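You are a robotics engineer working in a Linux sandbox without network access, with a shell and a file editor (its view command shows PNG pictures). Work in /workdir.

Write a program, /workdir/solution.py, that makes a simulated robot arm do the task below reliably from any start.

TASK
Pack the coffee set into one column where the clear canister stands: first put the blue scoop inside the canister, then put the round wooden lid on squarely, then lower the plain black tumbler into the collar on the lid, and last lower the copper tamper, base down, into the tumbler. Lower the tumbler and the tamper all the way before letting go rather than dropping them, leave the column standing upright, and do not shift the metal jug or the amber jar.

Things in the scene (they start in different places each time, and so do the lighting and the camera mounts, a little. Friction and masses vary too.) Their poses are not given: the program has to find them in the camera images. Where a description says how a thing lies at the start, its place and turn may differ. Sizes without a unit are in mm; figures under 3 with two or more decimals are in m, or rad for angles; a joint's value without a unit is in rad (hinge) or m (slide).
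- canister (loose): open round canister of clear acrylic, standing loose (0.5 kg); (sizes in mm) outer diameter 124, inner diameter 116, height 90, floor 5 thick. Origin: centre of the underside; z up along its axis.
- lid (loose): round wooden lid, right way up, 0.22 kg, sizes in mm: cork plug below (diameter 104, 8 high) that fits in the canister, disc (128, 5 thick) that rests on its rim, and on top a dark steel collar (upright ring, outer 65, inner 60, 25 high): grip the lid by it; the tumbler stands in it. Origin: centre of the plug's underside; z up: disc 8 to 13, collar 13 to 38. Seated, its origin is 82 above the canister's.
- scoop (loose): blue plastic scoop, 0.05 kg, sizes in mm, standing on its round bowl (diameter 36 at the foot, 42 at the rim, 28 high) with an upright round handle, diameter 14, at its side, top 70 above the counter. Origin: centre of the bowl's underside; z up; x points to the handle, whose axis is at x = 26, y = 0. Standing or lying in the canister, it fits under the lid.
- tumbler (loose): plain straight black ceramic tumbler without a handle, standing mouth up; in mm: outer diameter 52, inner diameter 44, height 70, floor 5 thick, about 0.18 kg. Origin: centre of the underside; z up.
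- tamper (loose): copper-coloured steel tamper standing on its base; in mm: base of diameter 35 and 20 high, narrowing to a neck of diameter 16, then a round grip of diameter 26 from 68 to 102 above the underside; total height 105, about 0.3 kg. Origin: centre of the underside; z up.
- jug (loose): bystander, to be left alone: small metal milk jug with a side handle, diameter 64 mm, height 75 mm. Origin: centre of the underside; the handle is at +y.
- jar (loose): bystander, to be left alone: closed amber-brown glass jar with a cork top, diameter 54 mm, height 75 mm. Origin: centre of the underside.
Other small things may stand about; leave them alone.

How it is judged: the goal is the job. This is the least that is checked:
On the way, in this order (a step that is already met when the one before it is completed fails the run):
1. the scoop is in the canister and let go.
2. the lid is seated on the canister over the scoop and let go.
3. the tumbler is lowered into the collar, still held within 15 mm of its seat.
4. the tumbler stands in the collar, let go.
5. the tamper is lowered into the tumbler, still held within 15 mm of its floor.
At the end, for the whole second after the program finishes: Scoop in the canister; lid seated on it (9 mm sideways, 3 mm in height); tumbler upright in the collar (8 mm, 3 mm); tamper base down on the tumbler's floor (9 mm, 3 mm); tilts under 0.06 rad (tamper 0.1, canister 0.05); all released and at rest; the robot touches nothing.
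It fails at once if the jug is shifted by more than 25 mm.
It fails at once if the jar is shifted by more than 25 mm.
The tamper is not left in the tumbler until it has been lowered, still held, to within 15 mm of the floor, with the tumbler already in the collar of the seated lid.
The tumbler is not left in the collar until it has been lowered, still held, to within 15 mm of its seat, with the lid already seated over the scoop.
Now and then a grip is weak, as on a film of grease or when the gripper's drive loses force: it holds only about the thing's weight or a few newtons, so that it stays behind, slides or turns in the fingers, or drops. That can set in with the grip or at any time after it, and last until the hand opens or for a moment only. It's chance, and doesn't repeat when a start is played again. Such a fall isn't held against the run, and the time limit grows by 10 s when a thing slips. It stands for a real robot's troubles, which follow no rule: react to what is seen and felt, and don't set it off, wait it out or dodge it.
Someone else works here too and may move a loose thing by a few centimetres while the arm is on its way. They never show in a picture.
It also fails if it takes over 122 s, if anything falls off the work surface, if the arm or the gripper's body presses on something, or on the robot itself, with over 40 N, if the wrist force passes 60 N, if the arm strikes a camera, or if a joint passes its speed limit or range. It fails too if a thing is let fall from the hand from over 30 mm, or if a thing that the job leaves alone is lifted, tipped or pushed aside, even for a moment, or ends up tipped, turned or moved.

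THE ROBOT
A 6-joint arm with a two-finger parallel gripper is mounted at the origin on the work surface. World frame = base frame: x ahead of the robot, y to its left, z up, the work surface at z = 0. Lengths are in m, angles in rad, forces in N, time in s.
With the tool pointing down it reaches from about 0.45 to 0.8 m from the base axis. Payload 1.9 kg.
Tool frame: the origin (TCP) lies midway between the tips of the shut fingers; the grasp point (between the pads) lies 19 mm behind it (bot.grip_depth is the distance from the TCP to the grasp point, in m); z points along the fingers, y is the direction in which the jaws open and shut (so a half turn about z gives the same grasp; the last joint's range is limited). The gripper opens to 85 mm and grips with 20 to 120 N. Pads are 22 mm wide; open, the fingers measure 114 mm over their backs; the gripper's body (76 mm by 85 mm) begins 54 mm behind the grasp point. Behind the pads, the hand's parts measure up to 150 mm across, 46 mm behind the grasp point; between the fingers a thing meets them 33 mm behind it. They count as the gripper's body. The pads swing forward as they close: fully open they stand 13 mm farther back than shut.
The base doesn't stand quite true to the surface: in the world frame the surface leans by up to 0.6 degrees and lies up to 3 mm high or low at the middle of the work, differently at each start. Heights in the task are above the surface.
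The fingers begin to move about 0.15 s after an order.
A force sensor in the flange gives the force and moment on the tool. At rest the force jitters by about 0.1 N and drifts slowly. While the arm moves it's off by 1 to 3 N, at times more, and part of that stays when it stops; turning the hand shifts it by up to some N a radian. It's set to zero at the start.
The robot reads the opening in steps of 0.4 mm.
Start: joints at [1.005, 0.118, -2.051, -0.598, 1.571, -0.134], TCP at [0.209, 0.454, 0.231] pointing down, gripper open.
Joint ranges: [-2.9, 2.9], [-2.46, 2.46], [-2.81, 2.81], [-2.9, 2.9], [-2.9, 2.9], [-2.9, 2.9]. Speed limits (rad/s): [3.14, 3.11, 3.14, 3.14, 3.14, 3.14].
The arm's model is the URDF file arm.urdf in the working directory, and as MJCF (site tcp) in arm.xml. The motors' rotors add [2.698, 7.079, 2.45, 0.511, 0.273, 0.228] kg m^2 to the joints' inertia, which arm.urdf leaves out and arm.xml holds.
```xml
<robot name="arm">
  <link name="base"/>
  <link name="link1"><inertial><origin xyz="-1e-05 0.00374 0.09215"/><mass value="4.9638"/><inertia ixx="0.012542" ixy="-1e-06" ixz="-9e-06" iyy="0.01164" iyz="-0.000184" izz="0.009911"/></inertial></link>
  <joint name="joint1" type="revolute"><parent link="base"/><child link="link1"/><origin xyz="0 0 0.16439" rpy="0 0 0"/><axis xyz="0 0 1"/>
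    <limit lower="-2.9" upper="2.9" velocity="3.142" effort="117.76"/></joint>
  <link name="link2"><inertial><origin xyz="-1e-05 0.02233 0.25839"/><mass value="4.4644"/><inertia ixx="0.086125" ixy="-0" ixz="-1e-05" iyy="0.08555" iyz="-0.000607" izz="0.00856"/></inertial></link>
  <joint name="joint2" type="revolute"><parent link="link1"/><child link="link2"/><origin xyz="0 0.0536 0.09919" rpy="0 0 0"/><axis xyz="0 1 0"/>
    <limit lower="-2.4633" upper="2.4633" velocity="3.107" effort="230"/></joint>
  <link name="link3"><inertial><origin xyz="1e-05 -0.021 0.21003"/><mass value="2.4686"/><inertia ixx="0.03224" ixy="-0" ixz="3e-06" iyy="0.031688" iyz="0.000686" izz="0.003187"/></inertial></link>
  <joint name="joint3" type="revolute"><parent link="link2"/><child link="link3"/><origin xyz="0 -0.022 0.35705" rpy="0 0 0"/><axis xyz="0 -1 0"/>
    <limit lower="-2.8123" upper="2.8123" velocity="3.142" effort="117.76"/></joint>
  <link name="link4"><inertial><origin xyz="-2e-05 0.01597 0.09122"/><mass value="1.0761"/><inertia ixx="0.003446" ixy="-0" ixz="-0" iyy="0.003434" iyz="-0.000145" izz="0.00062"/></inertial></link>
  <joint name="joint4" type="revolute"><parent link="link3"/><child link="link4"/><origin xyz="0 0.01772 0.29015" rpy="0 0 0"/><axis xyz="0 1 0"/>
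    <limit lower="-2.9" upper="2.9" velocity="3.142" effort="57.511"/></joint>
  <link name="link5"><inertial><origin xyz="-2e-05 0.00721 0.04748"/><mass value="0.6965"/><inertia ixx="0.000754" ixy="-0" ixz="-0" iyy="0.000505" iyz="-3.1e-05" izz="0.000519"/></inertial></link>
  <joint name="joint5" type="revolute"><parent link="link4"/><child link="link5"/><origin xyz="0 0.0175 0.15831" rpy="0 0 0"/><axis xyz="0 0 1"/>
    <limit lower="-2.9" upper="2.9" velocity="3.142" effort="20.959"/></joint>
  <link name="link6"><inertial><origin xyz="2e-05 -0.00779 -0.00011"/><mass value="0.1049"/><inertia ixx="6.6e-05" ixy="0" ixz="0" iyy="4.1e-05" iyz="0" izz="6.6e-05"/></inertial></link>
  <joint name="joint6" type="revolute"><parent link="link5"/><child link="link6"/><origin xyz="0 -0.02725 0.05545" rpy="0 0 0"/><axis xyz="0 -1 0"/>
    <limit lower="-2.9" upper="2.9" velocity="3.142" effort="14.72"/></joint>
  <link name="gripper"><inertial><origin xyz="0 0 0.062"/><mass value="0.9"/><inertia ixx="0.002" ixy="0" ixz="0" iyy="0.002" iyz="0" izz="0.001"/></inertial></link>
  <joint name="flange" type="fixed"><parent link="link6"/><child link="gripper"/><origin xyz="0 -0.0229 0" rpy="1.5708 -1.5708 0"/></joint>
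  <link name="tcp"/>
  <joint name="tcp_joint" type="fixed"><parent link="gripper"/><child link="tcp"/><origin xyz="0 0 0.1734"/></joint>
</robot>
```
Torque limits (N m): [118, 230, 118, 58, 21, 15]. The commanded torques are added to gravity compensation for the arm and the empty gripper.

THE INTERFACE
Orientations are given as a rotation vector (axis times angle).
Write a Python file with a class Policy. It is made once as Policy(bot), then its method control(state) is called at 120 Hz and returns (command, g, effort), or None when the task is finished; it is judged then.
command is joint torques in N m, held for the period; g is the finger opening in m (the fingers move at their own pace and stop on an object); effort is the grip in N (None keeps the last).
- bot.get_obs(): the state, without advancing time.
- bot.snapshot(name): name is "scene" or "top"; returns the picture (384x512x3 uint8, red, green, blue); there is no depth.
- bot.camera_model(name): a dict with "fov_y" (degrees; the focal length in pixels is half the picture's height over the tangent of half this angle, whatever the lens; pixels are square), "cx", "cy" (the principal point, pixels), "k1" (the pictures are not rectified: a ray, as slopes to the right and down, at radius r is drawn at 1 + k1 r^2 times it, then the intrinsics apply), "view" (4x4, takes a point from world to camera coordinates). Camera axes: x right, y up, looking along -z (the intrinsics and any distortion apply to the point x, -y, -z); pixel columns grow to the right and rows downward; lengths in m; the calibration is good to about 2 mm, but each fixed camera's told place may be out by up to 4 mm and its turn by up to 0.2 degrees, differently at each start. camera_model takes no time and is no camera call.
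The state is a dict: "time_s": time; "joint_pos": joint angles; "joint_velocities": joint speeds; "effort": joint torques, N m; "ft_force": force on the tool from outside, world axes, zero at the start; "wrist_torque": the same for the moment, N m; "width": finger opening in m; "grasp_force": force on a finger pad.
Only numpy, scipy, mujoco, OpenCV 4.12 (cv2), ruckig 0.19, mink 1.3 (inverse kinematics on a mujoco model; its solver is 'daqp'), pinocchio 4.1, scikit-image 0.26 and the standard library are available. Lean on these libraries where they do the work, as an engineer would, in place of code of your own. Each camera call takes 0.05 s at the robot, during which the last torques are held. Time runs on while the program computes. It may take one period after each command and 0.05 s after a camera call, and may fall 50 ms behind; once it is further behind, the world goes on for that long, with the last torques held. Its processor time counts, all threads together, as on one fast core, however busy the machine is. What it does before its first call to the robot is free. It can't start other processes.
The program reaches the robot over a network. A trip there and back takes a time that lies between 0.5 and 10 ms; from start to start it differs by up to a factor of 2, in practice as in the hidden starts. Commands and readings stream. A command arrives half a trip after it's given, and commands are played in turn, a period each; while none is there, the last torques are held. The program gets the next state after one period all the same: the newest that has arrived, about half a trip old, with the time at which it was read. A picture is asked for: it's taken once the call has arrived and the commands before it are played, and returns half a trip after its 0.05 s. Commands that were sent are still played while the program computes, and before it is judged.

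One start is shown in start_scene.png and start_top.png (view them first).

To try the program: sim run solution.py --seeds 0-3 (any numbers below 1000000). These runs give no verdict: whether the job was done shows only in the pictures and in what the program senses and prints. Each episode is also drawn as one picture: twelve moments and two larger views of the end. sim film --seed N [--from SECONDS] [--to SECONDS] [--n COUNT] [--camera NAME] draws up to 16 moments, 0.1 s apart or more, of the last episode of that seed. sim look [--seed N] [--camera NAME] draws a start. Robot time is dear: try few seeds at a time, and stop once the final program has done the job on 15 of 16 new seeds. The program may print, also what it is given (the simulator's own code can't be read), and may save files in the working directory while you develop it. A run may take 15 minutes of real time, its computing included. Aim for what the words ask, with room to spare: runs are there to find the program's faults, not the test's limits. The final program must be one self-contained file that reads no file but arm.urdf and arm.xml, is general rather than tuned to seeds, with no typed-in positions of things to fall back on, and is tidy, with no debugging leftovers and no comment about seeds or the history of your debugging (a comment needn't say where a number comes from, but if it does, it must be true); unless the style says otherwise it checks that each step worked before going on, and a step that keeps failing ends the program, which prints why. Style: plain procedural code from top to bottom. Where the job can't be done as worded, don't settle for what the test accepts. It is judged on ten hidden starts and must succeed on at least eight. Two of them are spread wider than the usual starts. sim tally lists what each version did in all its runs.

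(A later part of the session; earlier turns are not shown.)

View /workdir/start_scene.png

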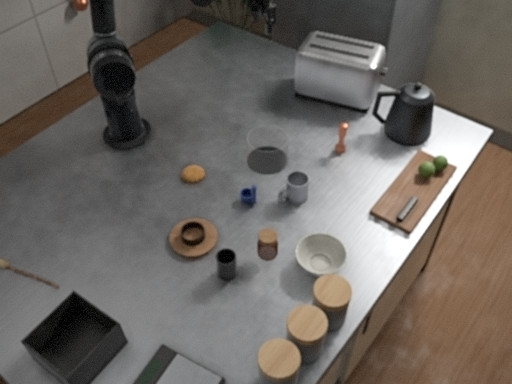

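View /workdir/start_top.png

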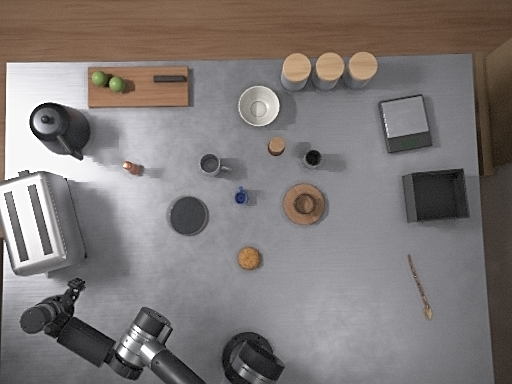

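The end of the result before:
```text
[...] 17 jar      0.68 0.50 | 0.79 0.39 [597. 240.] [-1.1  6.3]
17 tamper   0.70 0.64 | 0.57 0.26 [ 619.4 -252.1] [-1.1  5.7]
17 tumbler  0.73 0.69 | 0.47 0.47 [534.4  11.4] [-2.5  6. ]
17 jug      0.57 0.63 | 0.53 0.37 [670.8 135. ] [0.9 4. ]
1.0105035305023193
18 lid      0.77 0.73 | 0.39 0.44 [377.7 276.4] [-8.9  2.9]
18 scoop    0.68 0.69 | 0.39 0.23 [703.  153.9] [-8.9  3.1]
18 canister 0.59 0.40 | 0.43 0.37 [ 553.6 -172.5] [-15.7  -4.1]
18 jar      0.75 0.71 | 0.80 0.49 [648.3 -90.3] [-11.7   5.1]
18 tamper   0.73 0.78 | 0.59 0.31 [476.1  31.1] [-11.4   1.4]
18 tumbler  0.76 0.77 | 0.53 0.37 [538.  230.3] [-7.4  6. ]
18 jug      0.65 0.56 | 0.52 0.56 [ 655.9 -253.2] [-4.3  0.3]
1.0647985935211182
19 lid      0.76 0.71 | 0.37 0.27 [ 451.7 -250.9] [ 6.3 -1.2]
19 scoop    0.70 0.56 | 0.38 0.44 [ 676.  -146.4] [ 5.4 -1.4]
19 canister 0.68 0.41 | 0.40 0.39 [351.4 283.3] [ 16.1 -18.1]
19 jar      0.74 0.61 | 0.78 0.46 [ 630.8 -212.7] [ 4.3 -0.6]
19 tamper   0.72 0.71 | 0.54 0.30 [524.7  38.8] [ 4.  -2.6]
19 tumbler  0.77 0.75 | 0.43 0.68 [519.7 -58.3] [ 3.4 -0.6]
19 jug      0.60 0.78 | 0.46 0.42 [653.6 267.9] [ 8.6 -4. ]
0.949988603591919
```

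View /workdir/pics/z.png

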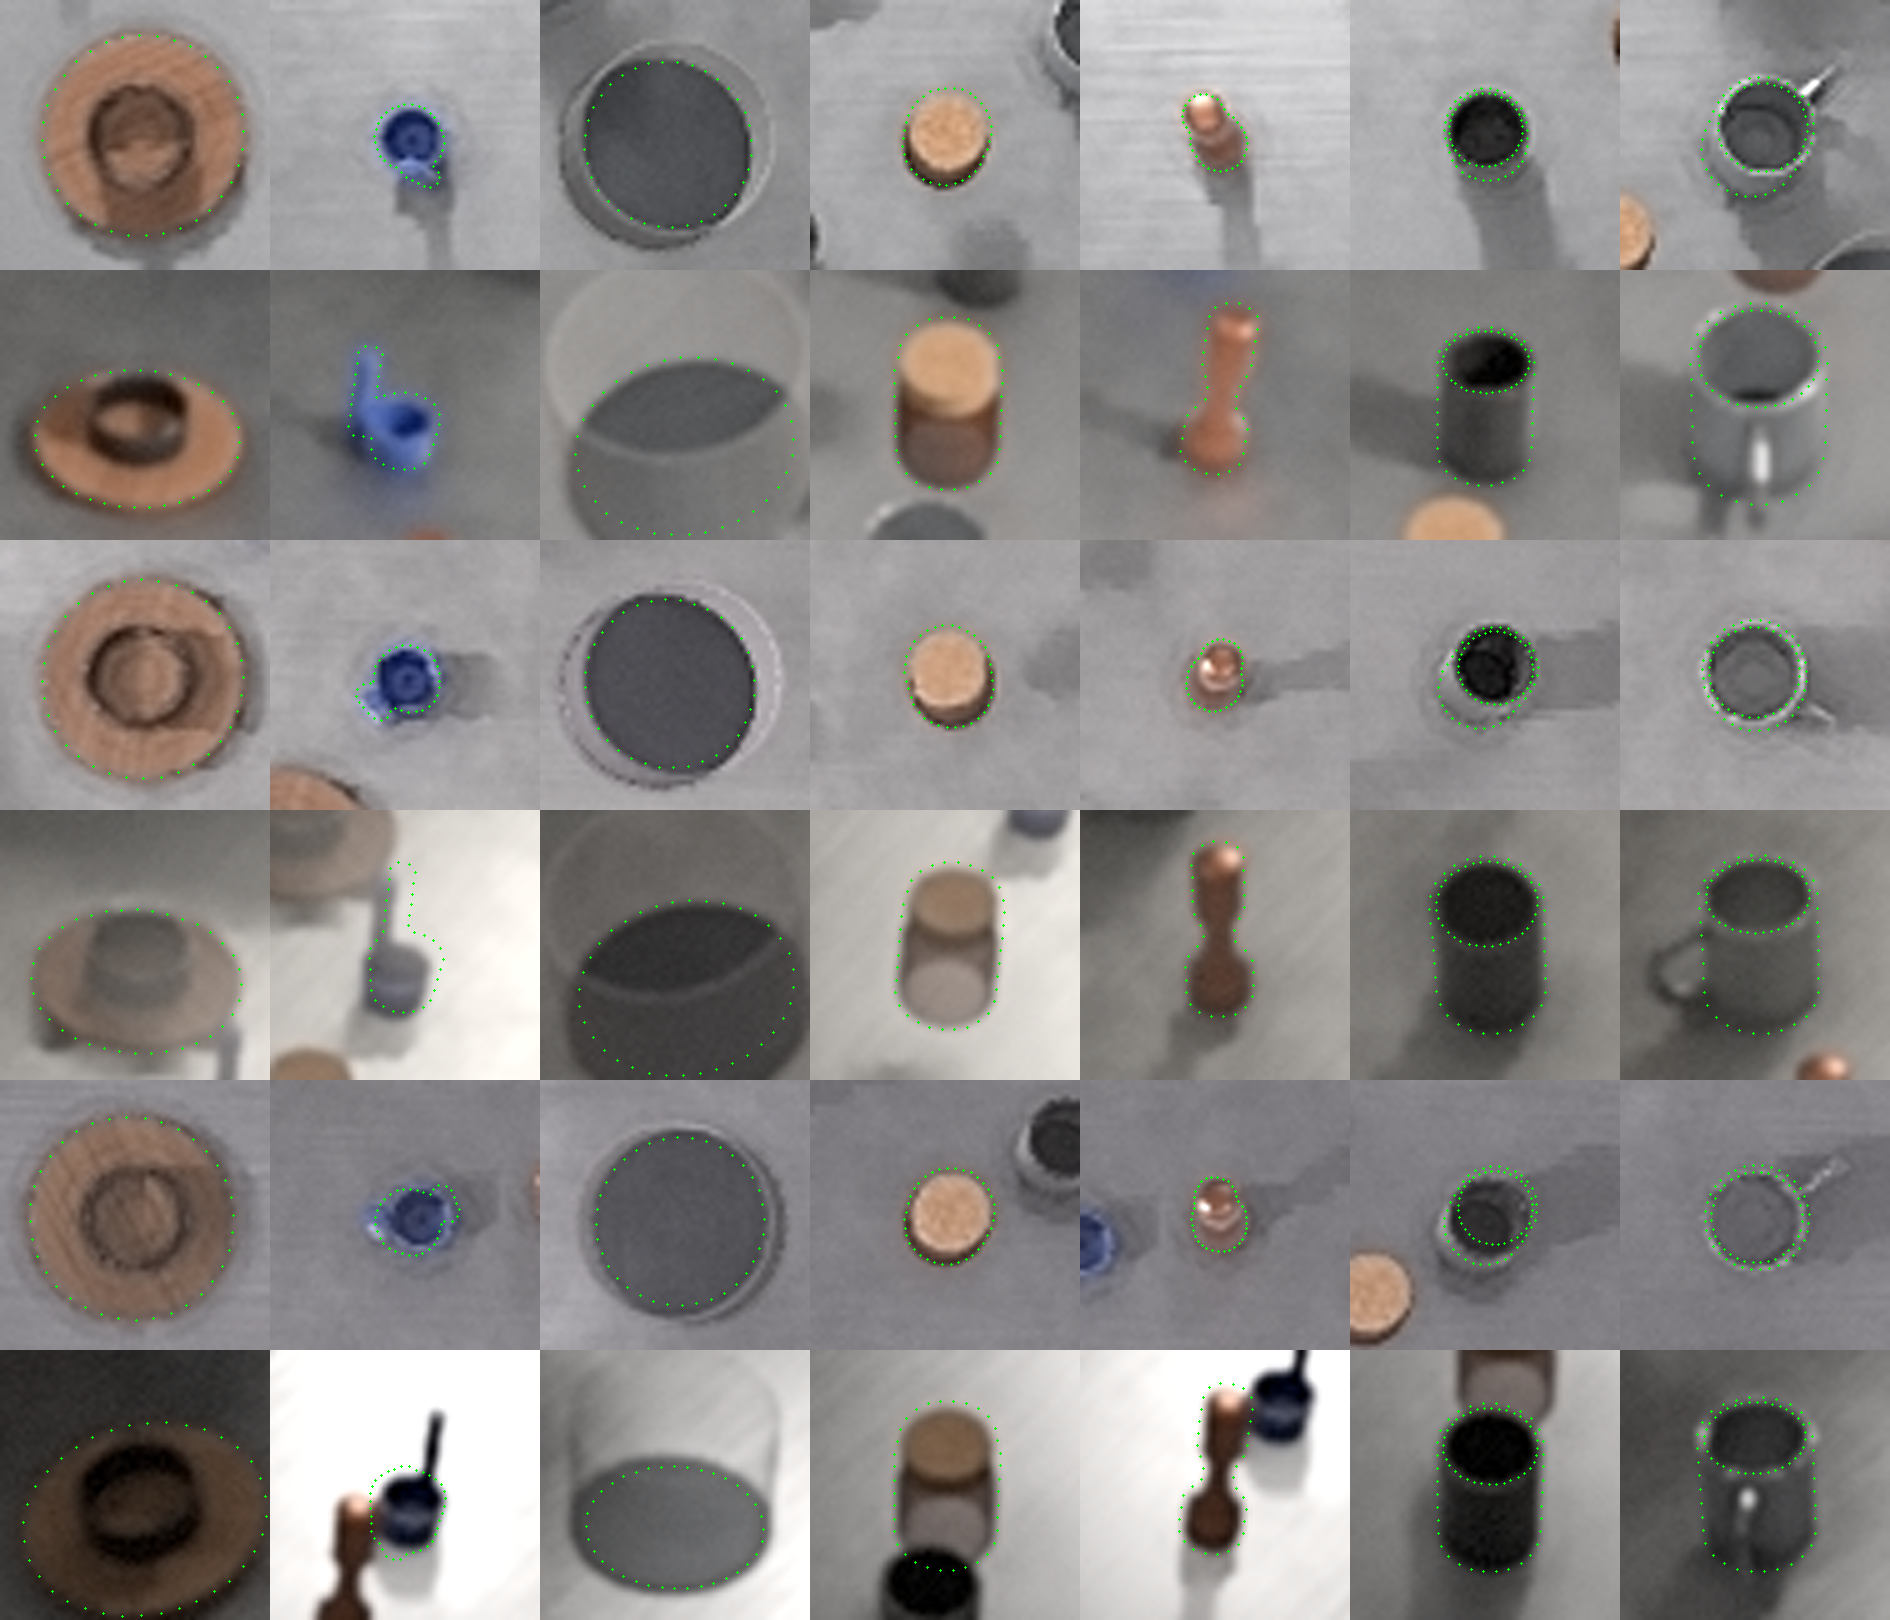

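```bash
cd /workdir; cat > dev/t2.py <<'E'
import sys,glob,pickle,time; sys.path.insert(0,'dev')
import vis
from vis import *
np.set_printoptions(precision=1,suppress=True,linewidth=200)
res=pickle.load(open('data/res.pkl','rb'))
D=[]
for f in sorted(glob.glob('data/g*.pkl')):
    d=pickle.load(open(f,'rb'))
    cams=[make_cam(d[n]['cam']) for n in('top','scene')]; ims=[np.mean(d[n]['imgs'][:2],0) for n in('top','scene')]; D.append((cams,[channels(x) for x in ims]))
for cams,chs in D:
    for c in chs:
        l=c['any']; c['ridge']=l
ring=lambda r,z:cyl(r,z-.3,z)
B=BODY
V=dict(
lid={'warm':[(B['lid'],'warm')],'any':[(B['lid'],'any')],'both':[(B['lid'],'warm'),(B['lid'],'any')],'col':[(cyl(32.5,13,38),'dark')],'wcol':[(B['lid'],'warm'),(cyl(32.5,13,38),'dark')],'all':[(B['lid'],'warm'),(B['lid'],'any'),(cyl(32.5,13,38),'dark')]},
tamper={'warm':[(B['tamper'],'warm')],'both':[(B['tamper'],'warm'),(B['tamper'],'any')]},
jar={'warm':[(B['jar'],'warm')],'both':[(B['jar'],'warm'),(B['jar'],'any')]},
tumbler={'m22':[(ring(22,70),'dark')],'m24':[(ring(24,70),'dark')],'m26':[(ring(26,70),'dark')],'sil':[(B['tumbler'],'dark')],'sany':[(B['tumbler'],'any')],'mm':[(ring(22,70),'dark'),(ring(26,70),'dark')],'mix':[(B['tumbler'],'any'),(ring(23,70),'dark')],'mix2':[(B['tumbler'],'dark'),(ring(22,70),'dark')]},
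canister={'f56':[(ring(56,5),'dark')],'f58':[(ring(58,5),'dark')],'f60':[(cyl(60,0,5),'dark')],'f62':[(cyl(62,0,5),'dark')],'fr':[(ring(58,5),'dark'),(ring(57,90),'dark')],'fr2':[(cyl(61,0,5),'dark'),(ring(57,90),'dark')],'r':[(ring(57,90),'dark')],'ffr':[(cyl(62,0,5),'dark'),(ring(58,5),'dark'),(ring(57,90),'dark')]})
out={}
for k in V:
  for name,m in V[k].items():
    MARKS[k]=m
    o=[]
    for (cams,chs),row in zip(D,res):
        off=row['tamper'][4]-row['tamper'][3]
        a,sa=fit(cams[0],chs[0],k,np.eye(3),row[k][3],.008); b,sb=fit(cams[1],chs[1],k,np.eye(3),row[k][3]+off,.012)
        o.append(np.r_[a[:2]*1e3,b[:2]*1e3,sa,sb])
    out[k,name]=np.array(o)
for k in V:
    med=np.median([out[k,n] for n in V[k]],0)
    for n in V[k]:
        e=(out[k,n]-med)[:,:4]; print(k,n.ljust(5),'mean',e.mean(0),'sd',e.std(0),'max',abs(e).max(0),'score %.2f %.2f min %.2f %.2f'%(*out[k,n][:,4:].mean(0),*out[k,n][:,4:].min(0)))
pickle.dump(out,open('data/out.pkl','wb'))
E
python dev/t2.py
```

```text
lid warm  mean [ 0.9  0.9 -0.4  0.6] sd [1.  1.1 0.5 0.9] max [3.9 3.7 1.4 3.1] score 0.75 0.71 min 0.69 0.56
lid any   mean [ 0.   1.5  2.3 -3.3] sd [2.8 3.4 4.7 5.6] max [ 6.6  7.4 13.3 13.9] score 0.51 0.58 min 0.40 0.47
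lid both  mean [ 1.1  2.  -0.9  1.5] sd [2.7 1.6 1.1 1.4] max [8.1 5.1 3.9 4.6] score 0.62 0.63 min 0.55 0.55
lid col   mean [-0.7 -1.1  0.8 -1.1] sd [1.  0.9 1.  1.1] max [2.3 2.7 2.7 3.1] score 0.63 0.73 min 0.53 0.59
lid wcol  mean [-0.6 -0.8  0.5 -0.7] sd [0.8 1.  0.7 0.8] max [1.8 2.2 1.6 2.3] score 0.68 0.72 min 0.62 0.58
lid all   mean [-0.7 -0.6 -0.   0.1] sd [1.3 1.3 0.9 0.9] max [2.8 3.8 2.5 1.9] score 0.60 0.66 min 0.54 0.58
tamper warm  mean [ 0.9  0.8 -0.8  1.2] sd [0.9 1.2 0.6 0.7] max [2.9 3.7 2.3 2.7] score 0.72 0.74 min 0.66 0.64
tamper both  mean [-0.9 -0.8  0.8 -1.2] sd [0.9 1.2 0.6 0.7] max [2.9 3.7 2.3 2.7] score 0.64 0.68 min 0.55 0.57
jar warm  mean [ 1.3  0.3 -0.4  0.7] sd [0.8 0.7 0.2 0.3] max [2.4 1.8 0.8 1.6] score 0.72 0.65 min 0.63 0.50
jar both  mean [-1.3 -0.3  0.4 -0.7] sd [0.8 0.7 0.2 0.3] max [2.4 1.8 0.8 1.6] score 0.68 0.66 min 0.60 0.57
tumbler m22   mean [0.  0.7 0.  0.6] sd [0.7 1.  0.4 0.3] max [1.6 3.9 1.  1.2] score 0.81 0.79 min 0.70 0.66
tumbler m24   mean [ 0.1  0.5 -0.3  0.7] sd [0.7 0.7 0.4 0.2] max [1.6 1.8 1.  1.2] score 0.83 0.75 min 0.75 0.62
tumbler m26   mean [ 0.3  0.5 -0.7  0.9] sd [0.7 0.7 0.5 0.4] max [1.6 2.  1.5 1.5] score 0.80 0.65 min 0.75 0.49
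tumbler sil   mean [ 0.1 -2.4  1.4 -3. ] sd [3.7 2.3 0.6 1.3] max [9.5 5.5 2.3 6.6] score 0.66 0.74 min 0.52 0.62
tumbler sany  mean [-0.3 -1.3  1.5 -2.9] sd [2.  1.9 0.9 1.2] max [4.4 4.4 4.9 6. ] score 0.69 0.74 min 0.55 0.62
tumbler mm    mean [ 0.2  0.5 -0.6  0.8] sd [0.7 0.6 0.4 0.3] max [1.3 1.7 1.3 1.5] score 0.80 0.72 min 0.72 0.57
tumbler mix   mean [-0.3 -0.1 -0.  -0.5] sd [0.7 0.5 0.4 0.3] max [1.9 0.8 1.2 0.9] score 0.75 0.75 min 0.68 0.67
tumbler mix2  mean [-0.4 -0.8  0.1 -0.8] sd [2.4 1.2 0.5 0.3] max [7.5 3.4 1.2 1.4] score 0.70 0.75 min 0.45 0.67
canister f56   mean [ 2.9 -0.3 -0.4 -4. ] sd [2.7 7.2 3.5 3. ] max [ 8.8  9.8  9.2 10.2] score 0.67 0.44 min 0.54 0.36
canister f58   mean [ 3.4 -0.1 -0.1 -2.1] sd [3.3 8.6 1.4 1. ] max [ 9.8 15.3  4.2  4.4] score 0.67 0.57 min 0.52 0.44
canister f60   mean [ 1.3  0.  -1.4 -0.5] sd [3.2 7.4 1.3 0.9] max [11.6 16.   5.3  3. ] score 0.68 0.69 min 0.59 0.57
canister f62   mean [-0.3 -0.3 -0.7 -0.1] sd [0.9 1.7 1.  1. ] max [2.5 3.5 3.4 3. ] score 0.72 0.70 min 0.58 0.56
canister fr    mean [-0.2  0.1  0.8  0.4] sd [1.1 1.2 1.4 0.8] max [2.8 3.2 6.4 3.6] score 0.54 0.39 min 0.44 0.19
canister fr2   mean [-0.2  0.6 -0.1  1.4] sd [0.7 1.7 1.2 0.7] max [2.6 4.7 3.4 3.2] score 0.67 0.48 min 0.56 0.27
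canister r     mean [ 0.1  1.2 -0.4  3.3] sd [0.8 1.6 3.1 5.7] max [ 1.8  5.2 10.8 27.2] score 0.65 0.29 min 0.55 -0.06
canister ffr   mean [-0.6 -0.4  0.3  0. ] sd [0.6 1.2 0.4 0.5] max [2.1 3.8 1.1 1.6] score 0.59 0.49 min 0.49 0.29
```

```bash
cd /workdir; cat > dev/t3.py <<'E'
import sys,glob,pickle,time; sys.path.insert(0,'dev')
from vis import *
res=pickle.load(open('data/res.pkl','rb'))
fs=sorted(glob.glob('data/g*.pkl'));rows=[]
for i in (0,8):
  d=pickle.load(open(fs[i],'rb'))
  for j,n in enumerate(('top','scene')):
    c=make_cam(d[n]['cam']); im=np.mean(d[n]['imgs'],0); r=[]
    for k in('lid','scoop','tamper'):
        u=np.round(project(c,res[i][k][3+j]+[0,0,.03])).astype(int)-25
        z=im[u[1]:u[1]+50,u[0]:u[0]+50]
        r+= [z@[.299,.587,.114],np.clip(128+(z[...,0]-z[...,2])*1.5,0,255)]
    rows.append(np.hstack(r))
cv2.imwrite('pics/z.png',cv2.resize(np.vstack(rows).astype('uint8'),None,fx=6,fy=6,interpolation=cv2.INTER_NEAREST))
E
python dev/t3.py
```

View /workdir/pics/z.png

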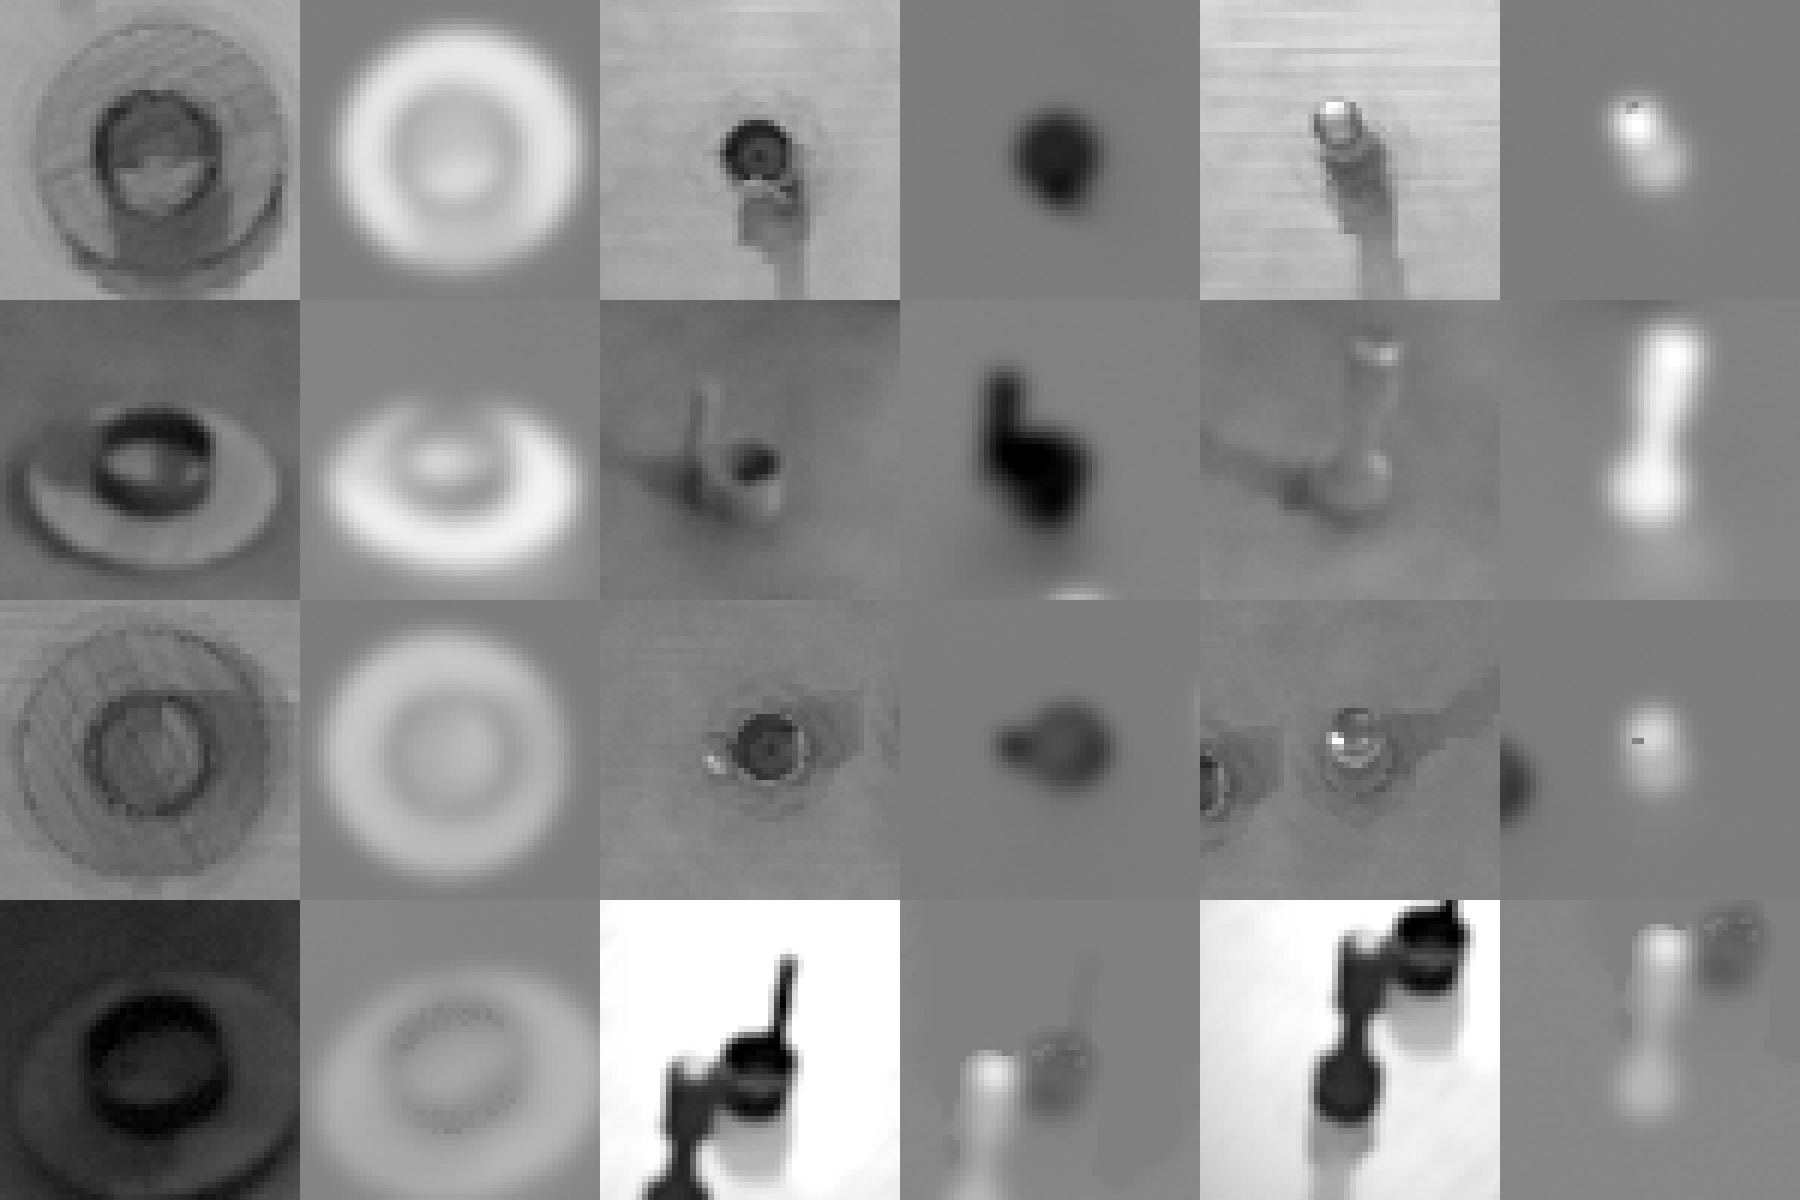

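```bash
cd /workdir; cat > dev/t4.py <<'E'
import sys,glob,pickle,time; sys.path.insert(0,'dev')
import vis
from vis import *
np.set_printoptions(precision=1,suppress=True,linewidth=200)
res=pickle.load(open('data/res.pkl','rb'))
def kern(s,nsr):
    f=np.fft.fftfreq(64); H=np.exp(-2*np.pi**2*s*s*(f[:,None]**2+f**2))
    k=np.fft.fftshift(np.fft.ifft2(H/(H*H+nsr)).real)[23:42,23:42]; return (k/k.sum()).astype('f')
def chan(img,K):
    img=np.asarray(img,np.float32)
    l=img@np.float32([.299,.587,.114]); 
    mid=np.median(img[100:280:4,130:380:4].reshape(-1,3),0)
    ls=cv2.GaussianBlur(l,(0,0),SIG)
    tint=(mid-mid@[.299,.587,.114])/mid.mean()
    c=cv2.filter2D((img-l[...,None]-ls[...,None]*tint).astype('f'),-1,K)
    r,g,b=cv2.split(c); l=cv2.GaussianBlur(l,(0,0),.6)
    return dict(dark=-l/16,light=l/16,any=l/16,warm=(r-b)/10,blue=(b-(r+g)/2)/10)
DD=[pickle.load(open(f,'rb')) for f in sorted(glob.glob('data/g*.pkl'))]
ring=lambda r,z:cyl(r,z-.3,z)
B=BODY
V=dict(
lid={'warm':[(cyl(64,8,13),'warm')],'col':[(cyl(32.5,13,38),'dark')],'wcol':[(cyl(64,8,13),'warm'),(cyl(32.5,13,38),'dark')]},
tamper={'warm':[(B['tamper'],'warm')],'both':[(B['tamper'],'warm'),(B['tamper'],'any')]},
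jar={'warm':[(B['jar'],'warm')],'both':[(B['jar'],'warm'),(B['jar'],'any')]},
tumbler={'m24':[(ring(24,70),'dark')],'mix':[(B['tumbler'],'any'),(ring(23,70),'dark')]},
canister={'f62':[(cyl(62,0,5),'dark')],'ffr':[(cyl(62,0,5),'dark'),(ring(58,5),'dark'),(ring(57,90),'dark')]})
for SIG,nsr in [(1.5,10),(1.5,.01),(2,.01),(1.5,.002)]:
  K=kern(SIG,nsr) if nsr<1 else np.ones((1,1),'f')
  D=[([make_cam(d[n]['cam']) for n in('top','scene')],[chan(np.mean(d[n]['imgs'][:2],0),K) for n in('top','scene')]) for d in DD]
  out={};print(SIG,nsr)
  for k in V:
   for name,m in V[k].items():
    MARKS[k]=m;o=[]
    for (cams,chs),row in zip(D,res):
        off=row['tamper'][4]-row['tamper'][3]
        a,sa=fit(cams[0],chs[0],k,np.eye(3),row[k][3],.008); b,sb=fit(cams[1],chs[1],k,np.eye(3),row[k][3]+off,.012)
        o.append(np.r_[a[:2]*1e3,b[:2]*1e3,sa,sb])
    out[k,name]=np.array(o)
   n=list(V[k]); e=(out[k,n[0]]-out[k,n[1]])[:,:4]; print(' ',k,n[:2],'mean',e.mean(0),'sd',e.std(0),'max',abs(e).max(0))
  keys=list(out); E=np.array([out[k][:,2:4]-out[k][:,:2] for k in keys]); P=np.array([out[k][:,:2] for k in keys])
  for i in range(20):
    A=np.c_[np.ones(len(keys)),(P[:,i]-[550,0])/300]; E[:,i]-=A@np.linalg.solve(A.T@A+np.diag([0,.3,.3]),A.T@E[:,i])
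  for k,e in zip(keys,E): print('     ',k,e.mean(0),e.std(0),abs(e).max(0),'%.2f %.2f'%tuple(out[k][:,4:].min(0)))
  if nsr==.01: cv2.imwrite('pics/z%s.png'%SIG,cv2.resize(np.hstack([np.clip(128+12*c['warm'][90:300,110:400],0,255) for c in D[0][1]]).astype('uint8'),None,fx=3,fy=3,interpolation=0))
E
python dev/t4.py
```

View /workdir/pics/z1.5.png

```text
1.5 10
  lid ['warm', 'col'] mean [ 1.5  2.  -1.5  2.2] sd [1.5 1.6 0.9 1.2] max [4.2 5.1 3.2 4.5]
  tamper ['warm', 'both'] mean [ 1.2  0.6 -1.1  1.7] sd [1.4 2.2 0.9 1.4] max [4.3 7.  3.1 3.8]
  jar ['warm', 'both'] mean [ 2.3  0.7 -0.5  1. ] sd [1.4 1.2 0.4 0.6] max [4.  3.4 1.4 2.3]
  tumbler ['m24', 'mix'] mean [ 0.5  0.6 -0.3  1.3] sd [1.2 1.1 0.7 0.5] max [2.3 2.3 1.4 2.2]
  canister ['f62', 'ffr'] mean [ 0.3  0.1 -0.8 -0.1] sd [0.9 1.4 1.1 1. ] max [2.6 4.6 3.4 2.3]
      ('lid', 'warm') [-1.3  0.1] [0.9 1. ] [3.5 3. ] 0.61 0.39
      ('lid', 'col') [ 1.6 -0.1] [1.  1.1] [3.5 2. ] 0.48 0.51
      ('lid', 'wcol') [1.  0.3] [0.7 0.9] [2.8 2.3] 0.53 0.45
      ('tamper', 'warm') [-1.   0.3] [1.2 1.3] [3.4 3.4] 0.59 0.54
      ('tamper', 'both') [ 1.3 -0.8] [1.5 1.5] [5.5 4.8] 0.48 0.47
      ('jar', 'warm') [-2.1  0.3] [1.4 1.4] [5.5 2.4] 0.51 0.38
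      ('jar', 'both') [0.8 0. ] [1.  1.4] [2.5 3.6] 0.55 0.49
      ('tumbler', 'm24') [-1.1  0.8] [0.9 1.3] [4.2 2.9] 0.70 0.57
      ('tumbler', 'mix') [-0.2  0.1] [1.4 1.2] [3.6 2.2] 0.62 0.59
      ('canister', 'f62') [-0.  -0.5] [1.5 1. ] [5.2 3.1] 0.57 0.49
      ('canister', 'ffr') [ 1.1 -0.4] [0.9 1. ] [3.3 2.6] 0.48 0.27
1.5 0.01
  lid ['warm', 'col'] mean [ 1.5  2.1 -1.2  2.1] sd [1.6 1.6 0.9 1.2] max [4.2 5.1 2.9 4.5]
  tamper ['warm', 'both'] mean [ 1.1  2.1 -0.7  1.1] sd [1.8 3.4 0.8 1.2] max [7.4 9.5 2.8 3.5]
  jar ['warm', 'both'] mean [ 1.4  0.5 -0.4  0.6] sd [1.2 0.8 0.2 0.5] max [3.1 2.8 0.9 1.7]
  tumbler ['m24', 'mix'] mean [ 0.5  0.6 -0.3  1.3] sd [1.2 1.1 0.7 0.5] max [2.3 2.3 1.4 2.2]
  canister ['f62', 'ffr'] mean [ 0.3  0.1 -0.8 -0.1] sd [0.9 1.4 1.1 1. ] max [2.6 4.6 3.4 2.3]
      ('lid', 'warm') [-1.2 -0.1] [1.  1.1] [3.4 3.5] 0.67 0.45
      ('lid', 'col') [ 1.5 -0. ] [1.  1.2] [3.4 2.5] 0.48 0.51
      ('lid', 'wcol') [0.8 0.2] [0.7 0.8] [2.4 2.1] 0.56 0.48
      ('tamper', 'warm') [-0.9 -0.7] [1.1 1.7] [3.8 4.2] 0.66 0.57
      ('tamper', 'both') [0.9 0.4] [1.4 2.1] [5.  5.1] 0.49 0.48
      ('jar', 'warm') [-1.2  0.2] [1.3 1.3] [4.3 2.3] 0.53 0.42
      ('jar', 'both') [0.6 0. ] [1.  1.4] [3.1 3.5] 0.57 0.51
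      ('tumbler', 'm24') [-1.2  0.8] [0.9 1.3] [4.2 2.9] 0.70 0.57
      ('tumbler', 'mix') [-0.4  0.1] [1.3 1.2] [3.6 2. ] 0.62 0.59
      ('canister', 'f62') [ 0.  -0.5] [1.4 1. ] [4.9 3. ] 0.57 0.49
      ('canister', 'ffr') [ 1.1 -0.3] [0.9 1. ] [3.3 2.5] 0.48 0.27
2 0.01
  lid ['warm', 'col'] mean [ 1.6  2.1 -1.4  2.4] sd [1.6 1.6 0.9 1.1] max [4.2 5.1 3.2 4.5]
  tamper ['warm', 'both'] mean [ 0.8  0.8 -0.7  1. ] sd [1.4 1.3 0.7 1.1] max [3.7 3.2 2.5 2.6]
  jar ['warm', 'both'] mean [ 1.7  0.5 -0.5  0.8] sd [1.5 0.9 0.3 0.5] max [3.7 3.1 1.2 2.3]
  tumbler ['m24', 'mix'] mean [ 0.5  0.6 -0.3  1.3] sd [1.2 1.1 0.7 0.5] max [2.3 2.3 1.4 2.2]
  canister ['f62', 'ffr'] mean [ 0.3  0.1 -0.8 -0.1] sd [0.9 1.4 1.1 1. ] max [2.6 4.6 3.4 2.3]
      ('lid', 'warm') [-1.5  0. ] [1.  0.9] [3.5 2.8] 0.77 0.55
      ('lid', 'col') [ 1.5 -0.3] [1.  1.1] [3.5 1.9] 0.48 0.51
      ('lid', 'wcol') [0.8 0.3] [0.7 0.9] [2.  2.4] 0.61 0.53
      ('tamper', 'warm') [-0.3  0.3] [1.3 0.9] [3.6 2.7] 0.73 0.64
      ('tamper', 'both') [1.1 0.1] [1.3 1.4] [3.6 2.5] 0.54 0.53
      ('jar', 'warm') [-1.6  0.2] [1.5 1.4] [5.3 3.2] 0.60 0.48
      ('jar', 'both') [ 0.6 -0.1] [1.  1.5] [2.4 3.3] 0.61 0.55
      ('tumbler', 'm24') [-1.2  0.6] [0.8 1.4] [3.8 3.1] 0.70 0.57
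      ('tumbler', 'mix') [-0.3 -0.1] [1.3 1.2] [3.2 2.5] 0.62 0.59
      ('canister', 'f62') [-0.1 -0.7] [1.4 1. ] [5. 3.] 0.57 0.49
      ('canister', 'ffr') [ 1.  -0.5] [0.9 1.1] [3.6 2.9] 0.48 0.27
1.5 0.002
  lid ['warm', 'col'] mean [ 1.5  2.1 -1.1  1.8] sd [1.6 1.6 1.1 1.6] max [4.2 5.1 2.9 4.6]
  tamper ['warm', 'both'] mean [ 0.7  1.2 -0.7  1. ] sd [1.3 2.6 0.7 1.1] max [3.1 9.1 2.8 3.5]
  jar ['warm', 'both'] mean [ 1.4  0.6 -0.5  0.8] sd [1.1 0.7 0.3 0.7] max [2.9 2.8 0.9 2.7]
  tumbler ['m24', 'mix'] mean [ 0.5  0.6 -0.3  1.3] sd [1.2 1.1 0.7 0.5] max [2.3 2.3 1.4 2.2]
  canister ['f62', 'ffr'] mean [ 0.3  0.1 -0.8 -0.1] sd [0.9 1.4 1.1 1. ] max [2.6 4.6 3.4 2.3]
      ('lid', 'warm') [-1.1 -0.2] [1.1 1.4] [3.4 3.5] 0.70 0.48
      ('lid', 'col') [1.4 0.1] [1.  1.3] [3.4 2.6] 0.48 0.51
      ('lid', 'wcol') [0.8 0.3] [0.6 0.8] [1.8 2.1] 0.57 0.49
      ('tamper', 'warm') [-0.7 -0.2] [1.2 1.4] [4.  3.1] 0.65 0.60
      ('tamper', 'both') [ 0.7 -0. ] [1.3 1.8] [4.7 5.1] 0.49 0.50
      ('jar', 'warm') [-1.2  0.2] [1.3 1.3] [3.8 2.9] 0.56 0.45
      ('jar', 'both') [0.6 0. ] [1.1 1.5] [3.  3.8] 0.59 0.52
      ('tumbler', 'm24') [-1.2  0.7] [1.  1.2] [4.5 2.7] 0.70 0.57
      ('tumbler', 'mix') [-0.4  0. ] [1.4 1.1] [3.9 1.9] 0.62 0.59
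      ('canister', 'f62') [ 0.  -0.6] [1.4 1. ] [4.9 3.1] 0.57 0.49
      ('canister', 'ffr') [ 1.1 -0.4] [0.9 1. ] [3.2 2.4] 0.48 0.27
```

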